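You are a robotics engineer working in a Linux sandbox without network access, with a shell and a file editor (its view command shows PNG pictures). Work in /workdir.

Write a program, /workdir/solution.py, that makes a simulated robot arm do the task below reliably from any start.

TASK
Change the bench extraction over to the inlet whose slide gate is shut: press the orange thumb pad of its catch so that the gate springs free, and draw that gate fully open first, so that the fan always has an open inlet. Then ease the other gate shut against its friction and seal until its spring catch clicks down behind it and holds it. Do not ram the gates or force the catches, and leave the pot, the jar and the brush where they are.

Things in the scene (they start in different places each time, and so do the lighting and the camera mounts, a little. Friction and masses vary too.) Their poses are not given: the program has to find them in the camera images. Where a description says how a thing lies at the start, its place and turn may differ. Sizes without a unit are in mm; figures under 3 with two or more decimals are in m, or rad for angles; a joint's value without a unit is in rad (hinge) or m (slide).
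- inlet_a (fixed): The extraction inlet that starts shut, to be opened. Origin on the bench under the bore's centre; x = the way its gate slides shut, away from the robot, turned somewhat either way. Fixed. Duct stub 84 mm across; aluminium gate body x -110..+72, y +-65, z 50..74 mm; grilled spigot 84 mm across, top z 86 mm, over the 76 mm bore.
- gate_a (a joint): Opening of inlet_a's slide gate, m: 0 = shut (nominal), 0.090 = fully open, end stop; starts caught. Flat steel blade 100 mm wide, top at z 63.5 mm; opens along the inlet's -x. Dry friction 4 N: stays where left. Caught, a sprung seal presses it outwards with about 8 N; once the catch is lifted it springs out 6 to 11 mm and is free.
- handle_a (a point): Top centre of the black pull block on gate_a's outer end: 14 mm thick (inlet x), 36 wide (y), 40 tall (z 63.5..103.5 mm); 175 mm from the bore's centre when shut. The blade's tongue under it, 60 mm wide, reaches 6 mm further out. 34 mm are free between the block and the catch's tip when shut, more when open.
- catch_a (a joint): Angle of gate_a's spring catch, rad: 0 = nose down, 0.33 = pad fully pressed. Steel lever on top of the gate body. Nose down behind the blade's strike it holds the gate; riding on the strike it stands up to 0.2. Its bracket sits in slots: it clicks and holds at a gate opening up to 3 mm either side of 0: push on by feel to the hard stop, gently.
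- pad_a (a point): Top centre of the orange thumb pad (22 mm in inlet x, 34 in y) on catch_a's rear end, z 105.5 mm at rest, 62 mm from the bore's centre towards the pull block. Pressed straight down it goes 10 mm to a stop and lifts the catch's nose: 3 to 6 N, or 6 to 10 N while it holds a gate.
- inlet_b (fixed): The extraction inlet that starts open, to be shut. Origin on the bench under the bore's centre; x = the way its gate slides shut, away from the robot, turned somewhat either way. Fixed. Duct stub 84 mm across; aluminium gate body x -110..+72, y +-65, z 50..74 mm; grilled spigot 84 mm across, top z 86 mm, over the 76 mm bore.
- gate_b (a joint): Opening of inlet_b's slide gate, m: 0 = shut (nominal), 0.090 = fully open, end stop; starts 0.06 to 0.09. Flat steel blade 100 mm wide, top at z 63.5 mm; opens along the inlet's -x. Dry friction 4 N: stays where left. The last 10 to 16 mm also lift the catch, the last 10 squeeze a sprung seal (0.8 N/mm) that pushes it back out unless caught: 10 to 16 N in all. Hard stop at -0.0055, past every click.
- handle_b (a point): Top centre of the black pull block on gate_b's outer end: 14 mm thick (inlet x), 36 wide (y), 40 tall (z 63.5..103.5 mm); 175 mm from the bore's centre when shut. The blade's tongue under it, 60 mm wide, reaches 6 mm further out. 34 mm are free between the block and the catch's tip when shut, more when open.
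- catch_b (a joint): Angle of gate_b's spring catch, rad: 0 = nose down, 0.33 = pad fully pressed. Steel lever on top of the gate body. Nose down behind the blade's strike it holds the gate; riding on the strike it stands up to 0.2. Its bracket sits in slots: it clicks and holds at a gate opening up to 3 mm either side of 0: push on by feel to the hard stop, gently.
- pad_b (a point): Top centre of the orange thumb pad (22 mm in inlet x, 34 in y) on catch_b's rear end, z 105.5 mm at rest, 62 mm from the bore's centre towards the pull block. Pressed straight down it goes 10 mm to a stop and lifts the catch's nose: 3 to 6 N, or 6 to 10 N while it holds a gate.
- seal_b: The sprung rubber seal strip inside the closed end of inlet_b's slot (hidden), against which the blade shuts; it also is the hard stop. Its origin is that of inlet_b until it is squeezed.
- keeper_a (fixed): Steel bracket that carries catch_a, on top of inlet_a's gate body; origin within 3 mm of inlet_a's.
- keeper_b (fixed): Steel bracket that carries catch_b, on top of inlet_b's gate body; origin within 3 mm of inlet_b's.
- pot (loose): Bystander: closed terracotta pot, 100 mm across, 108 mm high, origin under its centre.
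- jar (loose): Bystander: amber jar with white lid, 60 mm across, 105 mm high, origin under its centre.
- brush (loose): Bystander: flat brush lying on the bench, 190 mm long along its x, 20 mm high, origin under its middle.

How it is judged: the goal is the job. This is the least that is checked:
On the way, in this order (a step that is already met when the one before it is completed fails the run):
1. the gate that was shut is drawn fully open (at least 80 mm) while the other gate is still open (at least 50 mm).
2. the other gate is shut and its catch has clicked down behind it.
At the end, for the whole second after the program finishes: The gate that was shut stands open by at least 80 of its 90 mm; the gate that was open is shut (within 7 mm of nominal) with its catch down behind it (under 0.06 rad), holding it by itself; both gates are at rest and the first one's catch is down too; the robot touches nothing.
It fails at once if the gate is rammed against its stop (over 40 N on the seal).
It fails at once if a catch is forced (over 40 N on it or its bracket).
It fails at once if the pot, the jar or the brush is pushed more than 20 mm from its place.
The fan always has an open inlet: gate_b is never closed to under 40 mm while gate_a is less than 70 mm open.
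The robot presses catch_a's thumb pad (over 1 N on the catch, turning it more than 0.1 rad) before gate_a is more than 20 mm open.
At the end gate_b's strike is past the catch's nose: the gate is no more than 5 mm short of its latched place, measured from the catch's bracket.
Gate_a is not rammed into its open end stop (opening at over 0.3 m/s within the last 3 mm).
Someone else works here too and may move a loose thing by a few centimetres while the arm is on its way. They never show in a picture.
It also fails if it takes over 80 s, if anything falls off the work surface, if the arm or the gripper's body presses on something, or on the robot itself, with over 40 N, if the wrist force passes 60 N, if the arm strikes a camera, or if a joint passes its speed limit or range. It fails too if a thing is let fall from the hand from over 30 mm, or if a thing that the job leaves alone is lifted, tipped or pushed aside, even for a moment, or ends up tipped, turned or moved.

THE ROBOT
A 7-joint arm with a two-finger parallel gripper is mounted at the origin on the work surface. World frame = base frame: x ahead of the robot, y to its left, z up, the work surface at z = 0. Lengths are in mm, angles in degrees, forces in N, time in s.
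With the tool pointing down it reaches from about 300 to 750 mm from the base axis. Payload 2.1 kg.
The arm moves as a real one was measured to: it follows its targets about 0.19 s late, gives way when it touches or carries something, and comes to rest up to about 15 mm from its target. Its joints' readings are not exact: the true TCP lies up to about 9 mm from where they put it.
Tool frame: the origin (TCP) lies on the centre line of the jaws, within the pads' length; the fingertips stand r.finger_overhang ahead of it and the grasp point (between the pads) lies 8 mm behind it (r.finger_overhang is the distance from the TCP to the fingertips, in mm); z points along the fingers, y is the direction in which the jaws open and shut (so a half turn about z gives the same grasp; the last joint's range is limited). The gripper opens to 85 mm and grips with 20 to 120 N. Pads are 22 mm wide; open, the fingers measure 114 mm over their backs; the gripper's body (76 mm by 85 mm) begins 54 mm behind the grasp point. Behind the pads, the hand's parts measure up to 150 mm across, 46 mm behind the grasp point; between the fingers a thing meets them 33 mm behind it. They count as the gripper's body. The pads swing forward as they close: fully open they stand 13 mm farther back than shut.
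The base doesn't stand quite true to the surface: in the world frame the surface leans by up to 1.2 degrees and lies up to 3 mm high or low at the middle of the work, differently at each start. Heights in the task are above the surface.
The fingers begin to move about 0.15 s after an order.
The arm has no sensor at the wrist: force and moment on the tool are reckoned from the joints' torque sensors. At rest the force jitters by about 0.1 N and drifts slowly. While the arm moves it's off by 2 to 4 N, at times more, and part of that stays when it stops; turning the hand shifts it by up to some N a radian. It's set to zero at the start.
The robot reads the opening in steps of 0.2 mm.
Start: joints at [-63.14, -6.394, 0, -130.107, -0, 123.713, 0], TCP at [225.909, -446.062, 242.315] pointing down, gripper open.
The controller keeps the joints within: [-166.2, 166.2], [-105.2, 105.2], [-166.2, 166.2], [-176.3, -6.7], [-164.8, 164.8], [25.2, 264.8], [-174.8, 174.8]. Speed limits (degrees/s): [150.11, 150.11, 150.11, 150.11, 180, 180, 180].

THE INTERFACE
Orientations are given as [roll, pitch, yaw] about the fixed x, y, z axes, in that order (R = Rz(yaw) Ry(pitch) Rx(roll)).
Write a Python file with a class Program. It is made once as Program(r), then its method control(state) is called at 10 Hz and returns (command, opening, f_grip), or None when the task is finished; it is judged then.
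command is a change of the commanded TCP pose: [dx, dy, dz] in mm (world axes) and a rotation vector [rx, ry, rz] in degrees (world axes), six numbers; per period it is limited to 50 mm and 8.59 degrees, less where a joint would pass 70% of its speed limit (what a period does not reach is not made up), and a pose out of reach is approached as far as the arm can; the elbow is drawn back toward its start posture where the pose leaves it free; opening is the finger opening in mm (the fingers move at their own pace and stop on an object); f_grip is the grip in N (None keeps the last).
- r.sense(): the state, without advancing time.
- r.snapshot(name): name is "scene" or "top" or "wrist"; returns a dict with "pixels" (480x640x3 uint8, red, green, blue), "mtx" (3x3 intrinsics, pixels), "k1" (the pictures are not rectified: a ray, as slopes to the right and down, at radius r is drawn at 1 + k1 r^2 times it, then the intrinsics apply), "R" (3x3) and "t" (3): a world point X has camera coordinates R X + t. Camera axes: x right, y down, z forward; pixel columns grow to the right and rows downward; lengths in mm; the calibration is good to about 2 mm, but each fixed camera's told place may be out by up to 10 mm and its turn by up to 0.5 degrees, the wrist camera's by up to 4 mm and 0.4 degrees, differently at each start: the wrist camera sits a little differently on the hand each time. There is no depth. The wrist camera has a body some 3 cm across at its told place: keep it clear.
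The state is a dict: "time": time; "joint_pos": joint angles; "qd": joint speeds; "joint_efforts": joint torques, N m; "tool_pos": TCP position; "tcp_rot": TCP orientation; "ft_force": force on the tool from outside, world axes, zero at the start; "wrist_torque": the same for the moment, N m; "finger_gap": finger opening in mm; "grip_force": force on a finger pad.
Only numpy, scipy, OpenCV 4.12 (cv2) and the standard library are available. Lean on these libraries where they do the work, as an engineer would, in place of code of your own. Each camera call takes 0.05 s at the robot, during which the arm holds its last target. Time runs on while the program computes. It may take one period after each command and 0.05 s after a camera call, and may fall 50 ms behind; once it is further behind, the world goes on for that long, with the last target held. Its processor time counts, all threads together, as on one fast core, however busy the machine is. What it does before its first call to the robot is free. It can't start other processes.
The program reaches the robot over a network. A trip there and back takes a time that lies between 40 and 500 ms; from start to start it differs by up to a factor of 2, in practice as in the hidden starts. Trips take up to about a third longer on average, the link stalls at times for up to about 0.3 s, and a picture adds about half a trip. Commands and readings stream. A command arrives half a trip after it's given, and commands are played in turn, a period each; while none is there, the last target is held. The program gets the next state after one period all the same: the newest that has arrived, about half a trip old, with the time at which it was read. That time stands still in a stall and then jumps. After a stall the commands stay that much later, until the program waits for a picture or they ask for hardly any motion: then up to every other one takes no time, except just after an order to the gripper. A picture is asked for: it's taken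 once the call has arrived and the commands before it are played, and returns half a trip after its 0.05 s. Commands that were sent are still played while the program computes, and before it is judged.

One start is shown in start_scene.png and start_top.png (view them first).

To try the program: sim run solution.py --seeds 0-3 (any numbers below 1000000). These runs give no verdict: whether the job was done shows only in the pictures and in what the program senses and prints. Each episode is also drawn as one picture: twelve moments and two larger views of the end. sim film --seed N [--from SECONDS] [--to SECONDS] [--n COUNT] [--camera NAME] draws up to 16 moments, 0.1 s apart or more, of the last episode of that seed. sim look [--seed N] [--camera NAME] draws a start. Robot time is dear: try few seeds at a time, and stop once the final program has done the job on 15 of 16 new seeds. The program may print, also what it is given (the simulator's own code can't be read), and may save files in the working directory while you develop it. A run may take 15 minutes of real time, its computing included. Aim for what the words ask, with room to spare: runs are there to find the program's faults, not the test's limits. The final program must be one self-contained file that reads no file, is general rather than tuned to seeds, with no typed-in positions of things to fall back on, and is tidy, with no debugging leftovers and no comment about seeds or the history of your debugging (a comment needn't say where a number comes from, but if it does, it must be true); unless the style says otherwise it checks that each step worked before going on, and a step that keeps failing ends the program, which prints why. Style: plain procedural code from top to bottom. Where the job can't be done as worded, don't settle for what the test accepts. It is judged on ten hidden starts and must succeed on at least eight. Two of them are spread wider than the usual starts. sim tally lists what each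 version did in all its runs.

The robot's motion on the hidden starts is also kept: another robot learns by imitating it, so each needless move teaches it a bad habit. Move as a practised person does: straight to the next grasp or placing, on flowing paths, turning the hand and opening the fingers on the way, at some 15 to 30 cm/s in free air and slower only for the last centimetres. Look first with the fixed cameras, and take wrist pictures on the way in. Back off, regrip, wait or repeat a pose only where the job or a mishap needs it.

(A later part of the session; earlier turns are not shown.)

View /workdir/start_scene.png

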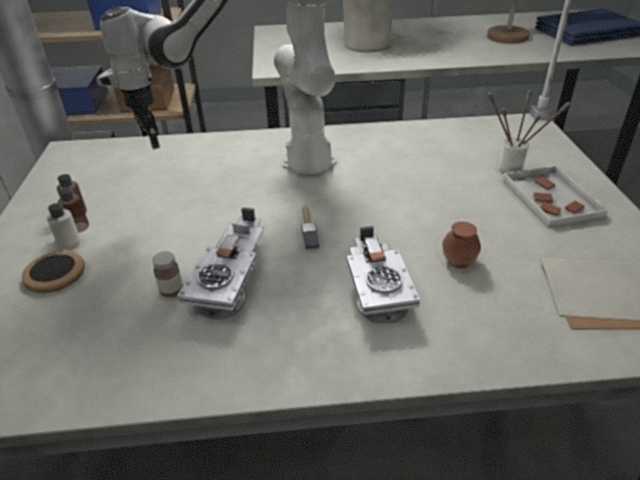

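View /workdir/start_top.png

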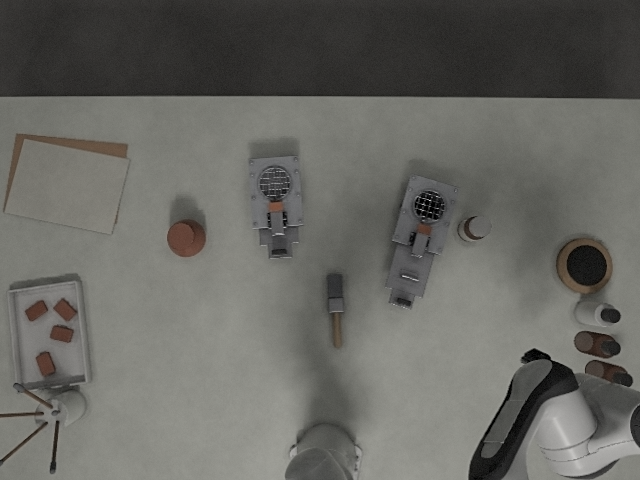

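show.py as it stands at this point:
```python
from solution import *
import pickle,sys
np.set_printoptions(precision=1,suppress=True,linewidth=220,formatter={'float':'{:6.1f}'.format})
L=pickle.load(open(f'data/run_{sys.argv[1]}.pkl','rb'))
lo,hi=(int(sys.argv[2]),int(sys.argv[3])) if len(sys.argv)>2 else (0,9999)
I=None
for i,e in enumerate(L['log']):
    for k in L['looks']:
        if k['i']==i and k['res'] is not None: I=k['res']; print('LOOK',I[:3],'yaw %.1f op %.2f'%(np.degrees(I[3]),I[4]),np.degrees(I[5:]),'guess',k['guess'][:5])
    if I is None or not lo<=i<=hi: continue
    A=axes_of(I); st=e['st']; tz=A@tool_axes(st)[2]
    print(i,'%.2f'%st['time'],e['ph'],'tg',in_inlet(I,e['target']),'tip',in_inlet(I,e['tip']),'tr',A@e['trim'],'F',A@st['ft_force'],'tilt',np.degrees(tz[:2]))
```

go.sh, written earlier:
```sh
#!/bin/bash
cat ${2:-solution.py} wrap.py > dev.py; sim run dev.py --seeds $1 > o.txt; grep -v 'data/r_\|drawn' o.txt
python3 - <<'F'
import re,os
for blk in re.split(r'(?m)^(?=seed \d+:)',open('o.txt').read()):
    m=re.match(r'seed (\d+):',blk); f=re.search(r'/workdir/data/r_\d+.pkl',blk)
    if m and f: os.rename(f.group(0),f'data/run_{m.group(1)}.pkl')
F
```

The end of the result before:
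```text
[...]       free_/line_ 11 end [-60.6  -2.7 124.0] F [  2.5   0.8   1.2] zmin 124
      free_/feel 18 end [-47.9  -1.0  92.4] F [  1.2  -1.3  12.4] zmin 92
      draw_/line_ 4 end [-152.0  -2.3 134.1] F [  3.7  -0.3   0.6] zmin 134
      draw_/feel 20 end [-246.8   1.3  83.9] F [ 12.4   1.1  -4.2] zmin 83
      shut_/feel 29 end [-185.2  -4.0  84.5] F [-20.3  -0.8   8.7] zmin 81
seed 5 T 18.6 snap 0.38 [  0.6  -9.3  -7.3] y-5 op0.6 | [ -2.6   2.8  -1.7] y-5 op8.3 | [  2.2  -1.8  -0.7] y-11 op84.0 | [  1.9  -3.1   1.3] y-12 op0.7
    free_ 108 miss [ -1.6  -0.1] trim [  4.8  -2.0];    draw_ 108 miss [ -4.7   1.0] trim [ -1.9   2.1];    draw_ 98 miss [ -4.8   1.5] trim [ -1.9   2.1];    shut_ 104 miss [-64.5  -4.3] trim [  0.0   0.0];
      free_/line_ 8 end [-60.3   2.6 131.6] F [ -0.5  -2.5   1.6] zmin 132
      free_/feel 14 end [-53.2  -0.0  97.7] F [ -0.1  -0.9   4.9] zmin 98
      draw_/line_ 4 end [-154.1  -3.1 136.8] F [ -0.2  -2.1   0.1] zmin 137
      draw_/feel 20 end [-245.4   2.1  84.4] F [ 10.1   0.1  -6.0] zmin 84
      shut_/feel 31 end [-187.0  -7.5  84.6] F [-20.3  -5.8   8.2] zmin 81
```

```bash
cd /workdir; sed -i "s/data\/r_\\\\|drawn/data\/r_\\\\|drawn, pic/" go.sh; grep "is drawn" o.txt; python3 show.py 3 | cut -c1-170; python3 show.py 4 0 70| cut -c1-170 | tail -42
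```

```text
    The gate is drawn open to its stop, at 94 mm.
    The gate is drawn open to its stop, at 89 mm.
    The gate is drawn open to its stop, at 92 mm.
    The gate is drawn open to its stop, at 91 mm.
LOOK [ 597.1 -105.3   -4.4] yaw 2.6 op 0.46 [  -0.4   -0.1] guess [ 600.1  -99.5    0.0    0.1    0.0]
20 2.52 free_/glide tg [ -88.2    2.9  200.3] tip [-104.8    6.8  203.8] tr [   0.0    0.0    0.0] F [  -1.0   -0.0   -0.6] tilt [  -0.6    0.3]
21 2.93 free_/glide tg [ -75.8    1.8  191.9] tip [-102.7    8.1  203.1] tr [   0.0    0.0    0.0] F [  -1.0   -0.7   -1.1] tilt [  -0.5    1.0]
22 3.02 free_/glide tg [ -63.7    0.8  178.8] tip [-102.0    7.9  202.8] tr [   0.0    0.0    0.0] F [  -0.8   -0.8   -1.6] tilt [  -0.6    1.0]
23 3.13 free_/glide tg [ -57.4    0.2  166.1] tip [-101.2    7.5  202.9] tr [   0.0    0.0    0.0] F [  -1.5   -1.3   -1.2] tilt [  -0.5    1.0]
24 3.23 free_/glide tg [ -55.3    0.0  156.0] tip [ -97.3    6.4  202.1] tr [   0.0    0.0    0.0] F [  -2.4   -0.6   -0.5] tilt [  -0.4    0.8]
25 3.33 free_/glide tg [ -55.0    0.0  150.0] tip [ -89.1    5.1  198.0] tr [   0.0    0.0    0.0] F [  -2.4   -0.5   -0.1] tilt [  -0.2    0.7]
26 3.42 free_/line_ tg [ -55.0    0.0  144.5] tip [ -79.8    4.1  189.7] tr [   0.0    0.0    0.0] F [  -2.0   -0.3    0.3] tilt [  -0.1    0.7]
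27 3.53 free_/line_ tg [ -55.0   -0.0  139.0] tip [ -70.5    3.6  174.9] tr [   0.0    0.0    0.0] F [  -1.1   -0.7   -0.1] tilt [  -0.2    0.9]
28 3.64 free_/line_ tg [ -55.0    0.0  133.5] tip [ -65.2    3.3  159.4] tr [   0.0    0.0    0.0] F [  -1.7   -0.6   -1.4] tilt [  -0.4    1.2]
29 3.74 free_/line_ tg [ -55.0   -0.0  128.0] tip [ -63.1    3.1  148.4] tr [   0.0    0.0    0.0] F [  -0.2    0.8   -0.4] tilt [  -0.7    1.4]
30 3.83 free_/line_ tg [ -55.0    0.0  122.5] tip [ -62.2    2.9  142.0] tr [   1.2   -0.5    0.0] F [  -1.4    0.2   -1.1] tilt [  -0.8    1.5]
31 3.94 free_/line_ tg [ -55.0   -0.0  120.0] tip [ -61.4    2.7  137.6] tr [   2.2   -0.9   -0.0] F [  -1.0    0.2   -0.8] tilt [  -0.7    1.5]
32 4.03 free_/line_ tg [ -55.0   -0.0  120.0] tip [ -60.5    2.6  134.8] tr [   3.1   -1.3   -0.0] F [  -1.4    0.3   -0.5] tilt [  -0.7    1.4]
33 4.14 free_/feel tg [ -55.0   -0.0  116.4] tip [ -59.6    2.4  130.8] tr [   3.8   -1.7   -0.0] F [  -1.5   -0.4   -0.4] tilt [  -0.6    1.4]
34 4.23 free_/feel tg [ -55.0    0.0  112.8] tip [ -58.9    2.2  126.6] tr [   3.8   -1.7   -0.0] F [  -1.4   -0.1   -0.2] tilt [  -0.6    1.4]
35 4.33 free_/feel tg [ -55.0    0.0  109.2] tip [ -58.6    2.0  122.3] tr [   3.8   -1.7   -0.0] F [  -2.4   -1.0   -1.0] tilt [  -0.7    1.4]
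36 4.44 free_/feel tg [ -55.0    0.0  105.6] tip [ -58.5    1.7  119.2] tr [   3.8   -1.7   -0.0] F [  -2.1   -0.5    0.1] tilt [  -0.7    1.4]
37 4.53 free_/feel tg [ -55.0    0.0  102.0] tip [ -58.1    1.3  117.3] tr [   3.8   -1.7   -0.0] F [  -2.2   -0.9   -0.2] tilt [  -0.7    1.4]
38 4.62 free_/feel tg [ -55.0    0.0   98.4] tip [ -57.7    1.1  115.3] tr [   3.8   -1.7   -0.0] F [  -1.3    0.1    0.1] tilt [  -0.6    1.3]
39 4.74 free_/feel tg [ -55.0    0.0   94.8] tip [ -57.2    1.0  111.5] tr [   3.8   -1.7   -0.0] F [  -1.8    0.5   -0.4] tilt [  -0.6    1.3]
40 4.84 free_/feel tg [ -55.0    0.0   91.2] tip [ -56.9    0.9  108.0] tr [   3.8   -1.7   -0.0] F [  -1.7    1.0    3.0] tilt [  -0.6    1.3]
41 4.94 free_/feel tg [ -55.0    0.0   87.6] tip [ -56.1    0.9  106.4] tr [   3.8   -1.7   -0.0] F [  -3.1    0.3    4.3] tilt [  -0.5    1.2]
42 5.03 free_/feel tg [ -55.0    0.0   84.0] tip [ -56.1    0.9  106.2] tr [   3.8   -1.7   -0.0] F [  -3.3    0.6    4.2] tilt [  -0.5    1.2]
43 5.13 free_/feel tg [ -55.0    0.0   80.4] tip [ -55.7    0.9  105.6] tr [   3.8   -1.7   -0.0] F [  -2.4    0.7    4.5] tilt [  -0.5    1.1]
44 5.23 free_/feel tg [ -55.0    0.0   76.8] tip [ -54.6    0.9  103.4] tr [   3.8   -1.7   -0.0] F [  -1.2    1.4    2.8] tilt [  -0.4    1.0]
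45 5.33 free_/feel tg [ -55.0    0.0   73.2] tip [ -53.2    1.0   99.8] tr [   3.8   -1.7   -0.0] F [  -1.0    0.8    4.9] tilt [  -0.1    1.0]
46 5.44 free_/glide tg [ -55.1    0.0   79.1] tip [ -52.4    0.9   97.5] tr [   0.0    0.0    0.0] F [  -6.6    2.1   15.0] tilt [  -0.0    0.9]
47 5.53 free_/glide tg [ -55.7    0.0   91.0] tip [ -52.4    0.9   97.5] tr [   0.0    0.0    0.0] F [  -4.3    1.4   12.2] tilt [  -0.1    0.9]
48 5.63 free_/glide tg [ -58.3    0.0  108.6] tip [ -52.4    0.9   97.4] tr [   0.0    0.0    0.0] F [  -4.0    1.3   13.6] tilt [  -0.1    0.8]
49 5.74 free_/glide tg [ -68.5    0.0  129.7] tip [ -52.4    1.0   97.4] tr [   0.0    0.0    0.0] F [  -3.8    1.1   15.2] tilt [  -0.1    0.8]
50 5.83 free_/glide tg [ -90.7    0.0  140.9] tip [ -52.3    0.9   97.7] tr [   0.0    0.0    0.0] F [  -3.5    1.1   10.3] tilt [  -0.1    0.7]
51 5.94 free_/glide tg [-112.0    0.0  142.5] tip [ -52.2    0.9   98.4] tr [   0.0    0.0    0.0] F [  -2.6    0.9    3.2] tilt [  -0.0    0.6]
52 6.04 free_/glide tg [-129.4   -0.0  141.8] tip [ -52.6    0.2  102.7] tr [   0.0    0.0    0.0] F [  -0.8    1.1   -2.3] tilt [   0.0    0.5]
53 6.14 free_/glide tg [-142.9   -0.0  141.0] tip [ -56.4   -2.1  112.3] tr [   0.0    0.0    0.0] F [   0.4    0.1   -1.8] tilt [   0.1    0.3]
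54 6.23 free_/glide tg [-152.1   -0.0  140.3] tip [ -66.7   -4.2  122.8] tr [   0.0    0.0    0.0] F [  -0.2   -0.7    0.4] tilt [   0.0    0.1]
55 6.34 free_/glide tg [-156.5   -0.0  140.0] tip [ -85.8   -5.5  132.5] tr [   0.0    0.0    0.0] F [  -0.2   -0.5   -1.6] tilt [   0.0   -0.1]
LOOK [ 600.4 -102.2   -6.2] yaw 3.0 op 8.96 [  -0.4   -0.3] guess [ 597.1 -105.3   -4.4    0.0    8.5]
56 6.44 draw_/line_ tg [-157.0   -0.0  136.8] tip [-150.4   -4.3  139.2] tr [   0.0    0.0    0.0] F [  -1.1    0.4   -0.3] tilt [  -0.5   -0.1]
57 6.80 draw_/line_ tg [-157.0    0.0  131.3] tip [-157.0   -3.4  139.2] tr [   0.0    0.5    0.0] F [  -1.7   -0.3   -1.5] tilt [  -1.7    0.1]
58 6.90 draw_/line_ tg [-157.0    0.0  125.8] tip [-158.8   -3.0  139.3] tr [   0.3    1.0   -0.0] F [  -1.5   -0.1   -1.4] tilt [  -1.6    0.1]
59 7.00 draw_/line_ tg [-157.0    0.0  120.3] tip [-158.7   -3.0  138.8] tr [   0.6    1.5   -0.0] F [  -1.3   -0.5   -0.8] tilt [  -1.5    0.0]
60 7.09 draw_/line_ tg [-157.0    0.0  120.0] tip [-158.8   -2.9  137.9] tr [   0.9    2.0   -0.0] F [  -1.2   -1.1   -0.5] tilt [  -1.4   -0.0]
61 7.20 draw_/glide tg [-157.0    0.0  114.0] tip [-159.2   -2.6  135.2] tr [   1.2    2.4   -0.0] F [  -0.4   -0.6   -0.1] tilt [  -1.2   -0.0]
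62 7.30 draw_/glide tg [-157.0   -0.0  106.4] tip [-159.5   -1.9  130.8] tr [   1.2    2.4   -0.0] F [  -1.9   -0.5   -1.0] tilt [  -1.1   -0.0]
63 7.32 draw_/glide tg [-157.0    0.0   98.9] tip [-159.5   -1.8  130.0] tr [   1.2    2.4   -0.0] F [  -1.9   -0.3   -1.0] tilt [  -1.1   -0.0]
64 7.50 draw_/glide tg [-157.0    0.0   91.3] tip [-159.5   -0.2  121.4] tr [   1.2    2.4   -0.0] F [  -1.0   -0.9   -1.1] tilt [  -1.2    0.1]
65 7.60 draw_/glide tg [-157.0    0.0   88.0] tip [-158.8    0.4  117.6] tr [   1.2    2.4   -0.0] F [  -0.7   -1.0   -0.2] tilt [  -1.2    0.1]
66 7.69 draw_/feel tg [-161.0   -0.0   88.0] tip [-158.2    0.9  113.3] tr [   1.2    2.4   -0.0] F [  -0.7   -0.1   -0.0] tilt [  -1.1    0.1]
67 7.79 draw_/feel tg [-169.0    0.0   88.0] tip [-158.1    1.4  107.1] tr [   1.2    2.4   -0.0] F [  -1.5    0.1   -0.6] tilt [  -1.0    0.2]
68 7.90 draw_/feel tg [-179.0   -0.0   88.0] tip [-158.3    1.8   99.1] tr [   1.2    2.4   -0.0] F [  -1.2   -0.9   -0.8] tilt [  -1.0    0.3]
69 7.99 draw_/feel tg [-189.0   -0.0   88.0] tip [-158.6    2.1   92.9] tr [   1.2    2.4   -0.0] F [  -2.0    0.4   -1.2] tilt [  -1.1    0.4]
70 8.09 draw_/feel tg [-199.0   -0.0   88.0] tip [-160.0    2.1   88.4] tr [   1.2    2.4   -0.0] F [  -1.0   -0.6   -1.0] tilt [  -1.2    0.5]
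71 8.20 draw_/feel tg [-209.0   -0.0   88.0] tip [-163.8    1.7   85.5] tr [   1.2    2.4   -0.0] F [  -0.6   -1.0   -1.5] tilt [  -1.4    0.5]
72 8.30 draw_/feel tg [-219.0   -0.0   88.0] tip [-168.6    1.0   83.4] tr [   1.2    2.4   -0.0] F [   0.7   -0.2   -0.1] tilt [  -1.4    0.5]
73 8.40 draw_/feel tg [-229.0   -0.0   88.0] tip [-174.2    0.8   82.9] tr [   1.2    2.4   -0.0] F [   4.0    0.1   -2.9] tilt [  -1.3    0.4]
74 8.49 draw_/feel tg [-238.0   -0.0   88.0] tip [-179.6    0.9   82.8] tr [   1.2    2.4   -0.0] F [   3.4    1.4   -2.6] tilt [  -1.0    0.3]
75 8.58 draw_/feel tg [-245.8   -0.0   88.0] tip [-186.8    1.1   82.8] tr [   1.2    2.4   -0.0] F [   5.1    1.6   -3.4] tilt [  -0.9    0.2]
76 8.70 draw_/feel tg [-251.6   -0.0   88.0] tip [-197.8    1.3   82.7] tr [   1.2    2.4   -0.0] F [   4.3    1.2   -2.9] tilt [  -0.9    0.2]
77 8.80 draw_/feel tg [-255.6   -0.0   88.0] tip [-207.9    1.5   82.6] tr [   1.2    2.4   -0.0] F [   4.0    0.7   -3.7] tilt [  -0.9    0.2]
78 8.90 draw_/feel tg [-259.1   -0.0   88.0] tip [-217.9    1.7   82.4] tr [   1.2    2.4   -0.0] F [   3.6    0.4   -4.5] tilt [  -1.0    0.2]
79 9.00 draw_/feel tg [-262.4   -0.0   88.0] tip [-227.2    1.9   82.3] tr [   1.2    2.4   -0.0] F [   4.4   -0.8   -5.1] tilt [  -1.0    0.2]
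80 9.09 draw_/feel tg [-266.0   -0.0   88.0] tip [-234.5    2.1   82.3] tr [   1.2    2.4   -0.0] F [   3.1   -0.9   -5.5] tilt [  -1.0    0.3]
81 9.20 draw_/feel tg [-269.6   -0.0   88.0] tip [-241.3    2.3   82.5] tr [   1.2    2.4   -0.0] F [   2.5   -1.1   -4.8] tilt [  -1.0    0.3]
82 9.30 draw_/feel tg [-273.2   -0.0   88.0] tip [-245.9    2.5   82.9] tr [   1.2    2.4   -0.0] F [   2.7   -0.6   -4.5] tilt [  -1.0    0.3]
83 9.39 draw_/feel tg [-275.2   -0.0   88.0] tip [-249.0    2.6   83.3] tr [   1.2    2.4   -0.0] F [   8.9   -0.2  -11.6] tilt [  -0.9    0.3]
84 9.50 draw_/feel tg [-277.3   -0.0   88.0] tip [-248.9    2.6   83.7] tr [   1.2    2.4   -0.0] F [   8.3    0.0   -8.0] tilt [  -0.4    0.2]
85 9.59 draw_/feel tg [-279.3   -0.0   88.0] tip [-249.0    2.7   83.8] tr [   1.2    2.4   -0.0] F [   9.9    0.3   -9.4] tilt [  -0.2    0.1]
86 9.70 draw_/glide tg [-273.4   -0.0   88.0] tip [-249.0    2.7   83.8] tr [   0.0    0.0    0.0] F [  11.7    0.5  -10.3] tilt [   0.2   -0.1]
87 9.80 draw_/glide tg [-261.5   -0.0   88.0] tip [-249.0    2.8   83.9] tr [   0.0    0.0    0.0] F [  13.3    0.4  -11.7] tilt [   0.4   -0.1]
88 9.89 draw_/glide tg [-247.2   -0.0   88.0] tip [-249.0    2.8   84.0] tr [   0.0    0.0    0.0] F [  14.3    0.1  -12.5] tilt [   0.6   -0.2]
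89 10.00 draw_/glide tg [-237.0    0.0   88.0] tip [-249.0    2.8   84.0] tr [   0.0    0.0    0.0] F [  14.1    0.5  -12.2] tilt [   0.7   -0.3]
90 10.10 shut_/glide tg [-237.0   -0.0   94.0] tip [-248.9    2.7   84.0] tr [   0.0    0.0    0.0] F [  12.8    1.4  -11.1] tilt [   0.8   -0.3]
91 10.20 shut_/glide tg [-236.9   -0.1  105.9] tip [-248.5    2.6   84.3] tr [   0.0    0.0    0.0] F [   2.5    1.4   -3.1] tilt [   0.8   -0.3]
92 10.30 shut_/glide tg [-236.7    0.2  123.7] tip [-248.0    2.4   85.0] tr [   0.0    0.0    0.0] F [  -1.6   -0.1   -1.5] tilt [   0.7   -0.2]
93 10.39 shut_/glide tg [-236.0    2.1  147.4] tip [-244.9    1.1   86.9] tr [   0.0    0.0    0.0] F [  -1.7    0.1   -2.7] tilt [   0.6   -0.2]
94 10.49 shut_/glide tg [-233.3   11.0  173.2] tip [-241.1   -0.3   89.8] tr [   0.0    0.0    0.0] F [  -2.6   -0.1   -0.9] tilt [   0.5   -0.2]
95 10.59 shut_/glide tg [-227.5   31.3  190.5] tip [-238.6   -1.4   93.9] tr [   0.0    0.0    0.0] F [  -1.5    0.5   -2.6] tilt [   0.1   -0.1]
96 10.69 shut_/glide tg [-220.2   56.6  198.8] tip [-236.7   -2.3  102.3] tr [   0.0    0.0    0.0] F [  -1.1   -0.9   -3.5] tilt [  -0.4    0.1]
97 10.79 shut_/glide tg [-212.7   82.8  203.0] tip [-234.6   -3.1  118.0] tr [   0.0    0.0    0.0] F [  -1.2   -0.6   -2.6] tilt [  -0.8    0.2]
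98 10.88 shut_/glide tg [-205.2  109.4  205.4] tip [-231.7   -1.5  138.9] tr [   0.0    0.0    0.0] F [  -2.0   -1.4   -2.1] tilt [  -0.9    0.2]
99 10.99 shut_/glide tg [-197.6  135.9  206.7] tip [-225.9    9.5  166.2] tr [   0.0    0.0    0.0] F [  -0.8   -2.9   -0.2] tilt [  -0.6    0.1]
100 11.08 shut_/glide tg [-190.1  162.5  207.6] tip [-219.7   28.2  185.1] tr [   0.0    0.0    0.0] F [  -0.8   -1.5   -0.4] tilt [  -0.0    0.0]
101 11.20 shut_/glide tg [-182.5  189.1  208.1] tip [-212.0   59.8  198.9] tr [   0.0    0.0    0.0] F [  -0.8   -1.3   -0.6] tilt [   0.5   -0.1]
102 11.29 shut_/glide tg [-175.0  215.6  208.4] tip [-206.5   86.4  203.0] tr [   0.0    0.0    0.0] F [  -1.7   -0.6   -1.5] tilt [   0.7   -0.2]
103 11.40 shut_/glide tg [-168.5  238.4  208.6] tip [-200.6  116.5  204.9] tr [   0.0    0.0    0.0] F [  -1.9   -0.5   -2.0] tilt [   0.9   -0.3]
104 11.49 shut_/glide tg [-163.1  257.4  208.8] tip [-195.6  140.7  206.0] tr [   0.0    0.0    0.0] F [  -2.1   -0.3   -1.9] tilt [   1.0   -0.4]
105 11.60 shut_/glide tg [-158.8  272.7  208.9] tip [-188.9  168.5  207.2] tr [   0.0    0.0    0.0] F [  -1.7   -0.5   -1.0] tilt [   1.1   -0.4]
106 11.70 shut_/glide tg [-155.6  284.0  208.9] tip [-182.2  193.9  208.1] tr [   0.0    0.0    0.0] F [  -2.5   -1.2   -1.7] tilt [   1.1   -0.4]
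107 11.80 shut_/glide tg [-153.5  291.2  209.0] tip [-175.7  218.6  208.6] tr [   0.0    0.0    0.0] F [  -1.1   -0.4   -1.8] tilt [   1.1   -0.3]
LOOK [ 678.6  252.9   -1.0] yaw 15.5 op 91.48 [  -0.1   -1.2] guess [ 669.6  252.7    0.0    0.3   92.0]
108 11.90 shut_/glide tg [-258.6   -2.0  203.8] tip [-257.4   -5.3  204.3] tr [   0.0    0.0    0.0] F [  -0.9    0.4   -1.8] tilt [  -0.1   -0.6]
109 12.32 shut_/glide tg [-268.5   -1.6  197.4] tip [-255.1   -2.5  203.5] tr [   0.0    0.0    0.0] F [  -1.3   -0.7   -1.5] tilt [  -0.5    0.8]
110 12.43 shut_/glide tg [-280.9   -1.1  186.1] tip [-254.2   -2.1  203.0] tr [   0.0    0.0    0.0] F [  -2.0   -0.9   -0.7] tilt [  -0.5    0.8]
111 12.53 shut_/glide tg [-290.5   -0.6  172.4] tip [-254.1   -2.0  202.9] tr [   0.0    0.0    0.0] F [  -2.2   -0.5   -0.9] tilt [  -0.5    0.8]
112 12.62 shut_/glide tg [-297.0   -0.3  156.9] tip [-255.1   -1.7  202.0] tr [   0.0    0.0    0.0] F [  -0.9   -0.8   -1.2] tilt [  -0.7    0.8]
113 12.72 shut_/glide tg [-300.6   -0.2  140.5] tip [-262.0   -1.1  196.2] tr [   0.0    0.0    0.0] F [  -0.5   -0.7   -0.2] tilt [  -1.4    0.8]
114 12.83 shut_/glide tg [-302.2   -0.1  123.8] tip [-273.3   -0.5  185.1] tr [   0.0    0.0    0.0] F [  -1.1   -0.1   -0.0] tilt [  -2.3    0.6]
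115 12.93 shut_/glide tg [-302.6   -0.0  107.2] tip [-283.5    0.1  171.9] tr [   0.0    0.0    0.0] F [  -0.6    0.3   -1.0] tilt [  -2.5    0.5]
116 12.99 shut_/glide tg [-302.5   -0.0   94.6] tip [-289.2    0.2  163.8] tr [   0.0    0.0    0.0] F [  -1.9    0.9   -0.9] tilt [  -2.5    0.5]
117 13.13 shut_/glide tg [-302.5   -0.0   86.2] tip [-299.9    0.1  144.5] tr [   0.0    0.0    0.0] F [  -2.1   -0.4   -0.5] tilt [  -2.2    0.4]
118 13.22 shut_/glide tg [-302.5   -0.0   83.0] tip [-303.8   -0.3  131.4] tr [   0.0    0.0    0.0] F [  -2.1   -0.8   -0.1] tilt [  -1.9    0.4]
119 13.33 shut_/feel tg [-298.5   -0.0   83.0] tip [-306.0   -1.0  115.3] tr [   0.0    0.0    0.0] F [  -1.8    0.6   -1.5] tilt [  -1.8    0.3]
120 13.43 shut_/feel tg [-290.5   -0.0   83.0] tip [-306.7   -1.3  101.4] tr [   0.0    0.0    0.0] F [  -1.5   -0.4   -0.2] tilt [  -1.9    0.3]
121 13.53 shut_/feel tg [-280.5   -0.0   83.0] tip [-306.9   -1.3   90.5] tr [   0.0    0.0    0.0] F [  -0.9    0.6   -1.6] tilt [  -2.1    0.4]
122 13.63 shut_/feel tg [-270.5   -0.0   83.0] tip [-307.2   -1.5   83.6] tr [   0.0    0.0    0.0] F [  -0.7    0.2   -1.3] tilt [  -2.2    0.5]
123 13.73 shut_/feel tg [-260.5   -0.0   83.0] tip [-305.9   -1.7   81.2] tr [   0.0    0.0    0.0] F [  -2.6   -0.3   -1.5] tilt [  -2.3    0.5]
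124 13.83 shut_/feel tg [-250.5   -0.0   83.0] tip [-299.9   -1.7   82.4] tr [   0.0    0.0    0.0] F [  -1.6   -0.4   -1.2] tilt [  -1.9    0.4]
125 13.92 shut_/feel tg [-240.5   -0.0   83.0] tip [-291.9   -1.5   84.4] tr [   0.0    0.0    0.0] F [  -1.8    0.1   -1.0] tilt [  -1.4    0.4]
126 14.03 shut_/feel tg [-230.5   -0.0   83.0] tip [-281.5   -1.3   85.5] tr [   0.0    0.0    0.0] F [  -6.8    0.2    2.2] tilt [  -1.1    0.5]
127 14.13 shut_/feel tg [-220.5   -0.0   83.0] tip [-274.2   -1.4   85.5] tr [   0.0    0.0    0.0] F [  -7.1   -0.2    1.5] tilt [  -1.0    0.5]
128 14.23 shut_/feel tg [-210.5   -0.0   83.0] tip [-266.2   -1.5   85.4] tr [   0.0    0.0    0.0] F [  -6.6   -0.6    0.6] tilt [  -1.0    0.5]
129 14.33 shut_/feel tg [-201.5   -0.0   83.0] tip [-257.3   -1.7   85.4] tr [   0.0    0.0    0.0] F [  -6.0   -0.9    1.2] tilt [  -1.1    0.5]
130 14.43 shut_/feel tg [-194.3   -0.0   83.0] tip [-247.8   -1.8   85.4] tr [   0.0    0.0    0.0] F [  -6.6   -1.4    1.2] tilt [  -1.1    0.6]
131 14.53 shut_/feel tg [-188.8   -0.0   83.0] tip [-238.0   -1.9   85.3] tr [   0.0    0.0    0.0] F [  -7.2   -0.1    1.4] tilt [  -1.2    0.6]
132 14.63 shut_/feel tg [-185.1   -0.0   83.0] tip [-228.1   -2.1   85.3] tr [   0.0    0.0    0.0] F [  -8.1   -0.6   -0.1] tilt [  -1.2    0.6]
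133 14.72 shut_/feel tg [-181.5   -0.0   83.0] tip [-220.2   -2.2   85.3] tr [   0.0    0.0    0.0] F [  -7.3   -0.8    1.7] tilt [  -1.2    0.6]
134 14.82 shut_/feel tg [-177.9   -0.0   83.0] tip [-211.5   -2.3   85.2] tr [   0.0    0.0    0.0] F [  -6.3   -2.1    1.5] tilt [  -1.2    0.7]
135 14.92 shut_/feel tg [-174.3   -0.0   83.0] tip [-206.3   -2.4   85.2] tr [   0.0    0.0    0.0] F [ -10.6   -1.2    3.4] tilt [  -1.5    0.7]
136 14.93 shut_/feel tg [-170.7   -0.0   83.0] tip [-206.0   -2.4   85.2] tr [   0.0    0.0    0.0] F [ -11.2   -0.9    4.5] tilt [  -1.6    0.6]
137 14.93 shut_/feel tg [-170.7   -0.0   83.0] tip [-206.0   -2.4   85.2] tr [   0.0    0.0    0.0] F [ -11.2   -0.9    4.5] tilt [  -1.6    0.6]
138 15.23 shut_/feel tg [-167.1   -0.0   83.0] tip [-204.6   -2.7   85.4] tr [   0.0    0.0    0.0] F [ -14.3   -1.9    6.0] tilt [  -2.9    0.4]
139 15.32 shut_/feel tg [-163.5   -0.0   83.0] tip [-204.6   -2.7   85.4] tr [   0.0    0.0    0.0] F [ -14.5   -1.4    5.8] tilt [  -3.0    0.4]
140 15.43 shut_/feel tg [-159.9   -0.0   83.0] tip [-203.8   -2.8   85.5] tr [   0.0    0.0    0.0] F [ -13.7   -2.4    4.1] tilt [  -3.1    0.3]
141 15.53 shut_/feel tg [-156.3   -0.0   83.0] tip [-200.5   -2.8   85.4] tr [   0.0    0.0    0.0] F [ -10.3   -1.6    1.7] tilt [  -3.0    0.3]
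142 15.62 shut_/feel tg [-152.7   -0.0   83.0] tip [-196.4   -2.9   85.4] tr [   0.0    0.0    0.0] F [ -12.8   -0.2    5.7] tilt [  -2.9    0.3]
143 15.73 shut_/feel tg [-149.1   -0.0   83.0] tip [-195.1   -2.9   85.4] tr [   0.0    0.0    0.0] F [ -13.3   -1.8    6.8] tilt [  -3.1    0.3]
144 15.83 shut_/feel tg [-145.5   -0.0   83.0] tip [-194.4   -2.9   85.5] tr [   0.0    0.0    0.0] F [ -14.2   -2.2    6.4] tilt [  -3.3    0.2]
145 15.93 shut_/feel tg [-141.9   -0.0   83.0] tip [-193.4   -3.0   85.6] tr [   0.0    0.0    0.0] F [ -15.5   -1.9    6.9] tilt [  -3.5    0.2]
146 16.03 shut_/feel tg [-138.4   -0.0   83.0] tip [-192.0   -3.1   85.6] tr [   0.0    0.0    0.0] F [ -17.4   -1.9    6.1] tilt [  -3.8    0.1]
147 16.13 shut_/feel tg [-135.9   -0.0   83.0] tip [-191.1   -3.2   85.6] tr [   0.0    0.0    0.0] F [ -20.2   -2.0    8.3] tilt [  -4.1    0.0]
148 16.23 shut_/feel tg [-133.6   -0.0   83.0] tip [-191.1   -3.2   85.8] tr [   0.0    0.0    0.0] F [ -21.2   -1.9    8.4] tilt [  -4.6   -0.0]
149 16.33 shut_/feel tg [-131.6   -0.0   83.0] tip [-191.1   -3.3   85.9] tr [   0.0    0.0    0.0] F [ -22.4   -1.5    8.4] tilt [  -5.0   -0.1]
150 16.42 shut_/glide tg [-137.2   -0.0   83.3] tip [-191.2   -3.4   85.9] tr [   0.0    0.0    0.0] F [ -24.3   -1.8    9.4] tilt [  -5.3   -0.2]
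151 16.53 shut_/glide tg [-148.4   -0.0   83.8] tip [-191.2   -3.5   86.0] tr [   0.0    0.0    0.0] F [ -26.0   -1.4    9.3] tilt [  -5.8   -0.3]
152 16.62 shut_/glide tg [-165.2   -0.0   84.6] tip [-191.2   -3.6   86.1] tr [   0.0    0.0    0.0] F [ -27.1   -1.2    9.4] tilt [  -6.2   -0.4]
153 16.72 shut_/glide tg [-183.0   -0.0   85.5] tip [-191.2   -3.6   86.2] tr [   0.0    0.0    0.0] F [ -28.1   -1.6    9.8] tilt [  -6.5   -0.4]
154 16.83 shut_/glide tg [-197.1   -0.0   86.2] tip [-191.3   -3.7   86.2] tr [   0.0    0.0    0.0] F [ -28.7   -1.3    9.9] tilt [  -6.8   -0.5]
155 16.93 shut_/glide tg [-207.2    0.0   86.7] tip [-191.4   -3.7   86.2] tr [   0.0    0.0    0.0] F [ -28.1   -1.4   10.3] tilt [  -6.8   -0.5]
156 17.02 shut_/glide tg [-213.2    0.0   87.0] tip [-191.7   -3.7   86.0] tr [   0.0    0.0    0.0] F [ -22.1   -1.2   10.6] tilt [  -6.9   -0.6]
157 17.13 shut_/surve/glide tg [-213.2   -0.0   92.6] tip [-192.1   -3.6   85.9] tr [   0.0    0.0    0.0] F [ -14.5   -0.9    8.6] tilt [  -6.4   -0.6]
158 17.22 shut_/surve/glide tg [-213.2   -0.0  103.6] tip [-192.3   -3.5   85.6] tr [   0.0    0.0    0.0] F [  -8.6   -0.4    6.9] tilt [  -5.4   -0.5]
159 17.33 shut_/surve/glide tg [-213.2   -0.0  120.0] tip [-196.6   -3.3   85.4] tr [   0.0    0.0    0.0] F [  -5.1   -0.9    4.1] tilt [  -4.1   -0.4]
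160 17.43 shut_/surve/glide tg [-209.1   -0.0  141.6] tip [-200.9   -2.6   84.4] tr [   0.0    0.0    0.0] F [  -1.2    0.4   -1.0] tilt [  -3.1   -0.3]
161 17.53 shut_/surve/glide tg [-195.1   -0.0  163.5] tip [-206.1   -1.8   82.3] tr [   0.0    0.0    0.0] F [  -1.2    0.0   -2.4] tilt [  -2.7   -0.3]
162 17.63 shut_/surve/glide tg [-178.2    0.0  178.0] tip [-210.0   -1.6   82.4] tr [   0.0    0.0    0.0] F [  -1.0   -0.3   -1.7] tilt [  -2.6   -0.3]
163 17.73 shut_/surve/glide tg [-162.5   -0.0  187.5] tip [-208.9   -1.6   87.7] tr [   0.0    0.0    0.0] F [  -1.1    0.0   -2.4] tilt [  -2.1   -0.3]
164 17.82 shut_/surve/glide tg [-149.6   -0.0  193.9] tip [-206.2   -1.7   96.2] tr [   0.0    0.0    0.0] F [  -0.4   -0.2   -2.6] tilt [  -1.5   -0.3]
165 17.93 shut_/surve/glide tg [-140.2   -0.0  197.9] tip [-204.6   -2.5  114.4] tr [   0.0    0.0    0.0] F [  -1.8    0.3   -2.7] tilt [  -1.1   -0.4]
166 18.02 shut_/surve/glide tg [-135.0   -0.0  200.0] tip [-200.3   -2.9  132.7] tr [   0.0    0.0    0.0] F [  -2.6   -0.5   -1.8] tilt [  -0.9   -0.5]
167 18.12 shut_/surve tg [-135.0   -0.0  200.0] tip [-188.6   -3.3  158.6] tr [   0.0    0.0    0.0] F [  -1.8   -0.9   -0.7] tilt [  -0.5   -0.5]
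168 18.23 shut_/surve tg [-135.0   -0.0  200.0] tip [-174.0   -3.5  179.8] tr [   0.0    0.0    0.0] F [  -1.1   -0.4    0.0] tilt [  -0.0   -0.6]
LOOK [ 677.1  249.7    2.0] yaw 15.4 op 0.72 [  -0.6   -1.6] guess [ 678.6  252.9   -1.0    0.3    0.0]
169 18.32  tg [-131.6    0.7  197.7] tip [-132.9   -2.9  195.6] tr [   0.0    0.0    0.0] F [  -1.0   -0.6    0.2] tilt [  -0.1   -0.0]
32 3.97 free_/glide tg [ -62.2    0.7  172.6] tip [-116.5    8.3  200.9] tr [   0.0    0.0    0.0] F [   2.4    0.2   -0.2] tilt [   0.5    1.9]
33 4.22 free_/glide tg [ -56.2    0.1  159.9] tip [-111.6    5.4  201.3] tr [   0.0    0.0    0.0] F [   3.2   -0.2    0.5] tilt [   0.6    1.8]
34 4.32 free_/glide tg [ -55.0    0.0  150.0] tip [-109.3    5.1  200.5] tr [   0.0    0.0    0.0] F [   3.0   -0.8    0.3] tilt [   0.6    1.8]
35 4.42 free_/line_ tg [ -55.0    0.0  144.5] tip [-106.1    4.7  199.1] tr [   0.0    0.0    0.0] F [   1.7    0.6    0.6] tilt [   0.6    1.7]
36 4.52 free_/line_ tg [ -55.0    0.0  139.0] tip [ -98.9    3.4  197.1] tr [   0.0    0.0    0.0] F [   1.1   -0.1    0.5] tilt [   0.8    1.6]
37 4.62 free_/line_ tg [ -55.0   -0.0  133.5] tip [ -86.5    1.5  191.2] tr [   0.0    0.0    0.0] F [   2.3   -0.1    1.4] tilt [   0.9    1.6]
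38 4.72 free_/line_ tg [ -55.0   -0.0  128.0] tip [ -74.2   -0.9  178.3] tr [   0.0    0.0    0.0] F [   2.9    0.1    1.7] tilt [   0.6    1.5]
39 4.83 free_/line_ tg [ -55.0   -0.0  122.5] tip [ -67.7   -2.6  162.9] tr [   2.0    0.4    0.0] F [   3.4    0.4    0.6] tilt [  -0.2    1.5]
40 4.92 free_/line_ tg [ -55.0   -0.0  120.0] tip [ -65.1   -3.2  149.1] tr [   3.7    0.9    0.0] F [   3.4    1.0    0.3] tilt [  -0.9    1.3]
41 5.03 free_/line_ tg [ -55.0   -0.0  120.0] tip [ -63.8   -2.8  139.8] tr [   5.1    1.4    0.0] F [   3.1    0.9   -0.7] tilt [  -1.1    1.2]
42 5.12 free_/line_ tg [ -55.0   -0.0  120.0] tip [ -63.1   -2.2  134.5] tr [   6.4    1.7    0.0] F [   2.3    0.5   -0.6] tilt [  -1.1    1.0]
43 5.22 free_/line_ tg [ -55.0   -0.0  120.0] tip [ -62.5   -2.0  131.5] tr [   7.6    2.0    0.0] F [   3.3    0.2    0.8] tilt [  -1.0    0.8]
44 5.33 free_/line_ tg [ -55.0   -0.0  120.0] tip [ -61.4   -2.2  127.7] tr [   8.6    2.4    0.0] F [   2.9    0.1    1.1] tilt [  -0.9    0.6]
45 5.42 free_/line_ tg [ -55.0   -0.0  120.0] tip [ -60.6   -2.7  124.0] tr [   9.5    2.8    0.0] F [   2.5    0.8    1.2] tilt [  -0.8    0.4]
46 5.53 free_/feel tg [ -55.0   -0.0  116.4] tip [ -59.6   -3.3  120.5] tr [  10.2    3.3    0.0] F [   2.7   -0.4    0.4] tilt [  -0.8    0.2]
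47 5.60 free_/feel tg [ -55.0   -0.0  112.8] tip [ -58.6   -3.5  119.0] tr [  10.2    3.3    0.0] F [   2.3    0.4   -0.4] tilt [  -0.8    0.0]
48 5.72 free_/feel tg [ -55.0   -0.0  109.2] tip [ -56.5   -3.3  118.6] tr [  10.2    3.3    0.0] F [   2.4    0.5    0.1] tilt [  -0.6    0.0]
49 5.83 free_/feel tg [ -55.0   -0.0  105.6] tip [ -54.6   -2.7  119.2] tr [  10.2    3.3    0.0] F [   2.2    0.1   -0.0] tilt [  -0.5    0.0]
50 5.92 free_/feel tg [ -55.0   -0.0  102.0] tip [ -53.0   -2.2  119.6] tr [  10.2    3.3    0.0] F [   1.8   -0.1    0.1] tilt [  -0.4    0.1]
51 6.02 free_/feel tg [ -55.0   -0.0   98.4] tip [ -52.1   -1.8  119.4] tr [  10.2    3.3    0.0] F [   2.3    0.2    0.1] tilt [  -0.3    0.1]
52 6.12 free_/feel tg [ -55.0    0.0   94.8] tip [ -52.0   -1.5  117.4] tr [  10.2    3.3    0.0] F [   2.5   -0.5   -0.2] tilt [  -0.4    0.0]
53 6.22 free_/feel tg [ -55.0    0.0   91.2] tip [ -52.2   -1.4  114.0] tr [  10.2    3.3    0.0] F [   3.1   -0.3    1.1] tilt [  -0.6    0.0]
54 6.33 free_/feel tg [ -55.0    0.0   87.6] tip [ -52.2   -1.3  109.7] tr [  10.2    3.3    0.0] F [   2.7   -1.6    1.7] tilt [  -0.7   -0.0]
55 6.40 free_/feel tg [ -55.0    0.0   84.0] tip [ -52.0   -1.2  107.0] tr [  10.2    3.3    0.0] F [   2.6   -1.5    1.3] tilt [  -0.7    0.0]
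56 6.52 free_/feel tg [ -55.0    0.0   80.4] tip [ -51.4   -1.2  103.8] tr [  10.2    3.3    0.0] F [   1.6   -0.6    5.3] tilt [  -0.6    0.0]
57 6.62 free_/feel tg [ -55.0    0.0   76.8] tip [ -51.3   -1.2  103.7] tr [  10.2    3.3    0.0] F [   1.3   -0.9    6.0] tilt [  -0.6    0.0]
58 6.71 free_/feel tg [ -55.0    0.0   73.2] tip [ -51.2   -1.3  103.4] tr [  10.2    3.3    0.0] F [   1.9   -1.1    5.9] tilt [  -0.6    0.0]
59 6.83 free_/feel tg [ -55.0    0.0   69.6] tip [ -50.5   -1.2  101.7] tr [  10.2    3.3    0.0] F [   2.8   -0.2    5.9] tilt [  -0.5    0.0]
60 6.92 free_/feel tg [ -55.0    0.0   66.0] tip [ -49.4   -1.2   98.5] tr [  10.2    3.3    0.0] F [   3.6   -0.7    4.7] tilt [  -0.4    0.1]
61 7.03 free_/feel tg [ -55.0    0.0   62.4] tip [ -48.3   -1.2   93.6] tr [  10.2    3.3    0.0] F [   2.2   -0.3    5.6] tilt [  -0.2    0.1]
62 7.12 free_/feel tg [ -55.0    0.0   59.1] tip [ -47.9   -1.0   92.7] tr [  10.2    3.3    0.0] F [   1.7   -1.0    7.3] tilt [  -0.2    0.1]
63 7.22 free_/feel tg [ -55.0    0.0   57.1] tip [ -47.9   -1.0   92.4] tr [  10.2    3.3    0.0] F [   1.2   -1.3   12.4] tilt [  -0.2    0.1]
64 7.33 free_/glide tg [ -55.0    0.0   63.1] tip [ -47.9   -1.1   92.3] tr [   0.0    0.0    0.0] F [   1.0   -1.2   13.8] tilt [  -0.2    0.1]
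65 7.42 free_/glide tg [ -55.4   -0.0   75.0] tip [ -47.9   -1.1   92.2] tr [   0.0    0.0    0.0] F [   0.3   -1.3   15.4] tilt [  -0.2    0.1]
66 7.51 free_/glide tg [ -57.1   -0.0   92.9] tip [ -47.9   -1.1   92.1] tr [   0.0    0.0    0.0] F [  -0.3   -1.4   16.5] tilt [  -0.2    0.1]
67 7.62 free_/glide tg [ -63.0    0.0  116.1] tip [ -47.9   -1.1   92.0] tr [   0.0    0.0    0.0] F [  -0.8   -1.6   18.0] tilt [  -0.2    0.1]
68 7.72 free_/glide tg [ -80.6    0.0  136.2] tip [ -47.9   -1.1   91.9] tr [   0.0    0.0    0.0] F [  -1.2   -1.7   19.3] tilt [  -0.2    0.1]
69 7.83 free_/glide tg [-103.2    0.0  141.9] tip [ -48.0   -1.1   91.9] tr [   0.0    0.0    0.0] F [   0.0   -1.6   19.2] tilt [  -0.2    0.1]
70 7.92 free_/glide tg [-122.8    0.0  142.1] tip [ -48.0   -1.1   92.5] tr [   0.0    0.0    0.0] F [   2.6   -0.1   11.7] tilt [   0.0    0.2]
LOOK [ 725.2  103.1   -3.5] yaw -5.7 op 8.41 [  -1.0    0.0] guess [ 727.3  102.3   -4.2   -0.1    8.5]
LOOK [ 671.8 -301.0   -1.3] yaw -27.1 op 66.92 [  -2.0   -0.1] guess [ 665.3 -290.6    0.0   -0.5   67.0]
LOOK [ 673.2 -305.6   -1.0] yaw -27.5 op -0.04 [  -1.8   -0.2] guess [ 671.8 -301.0   -1.3   -0.5    0.0]
```

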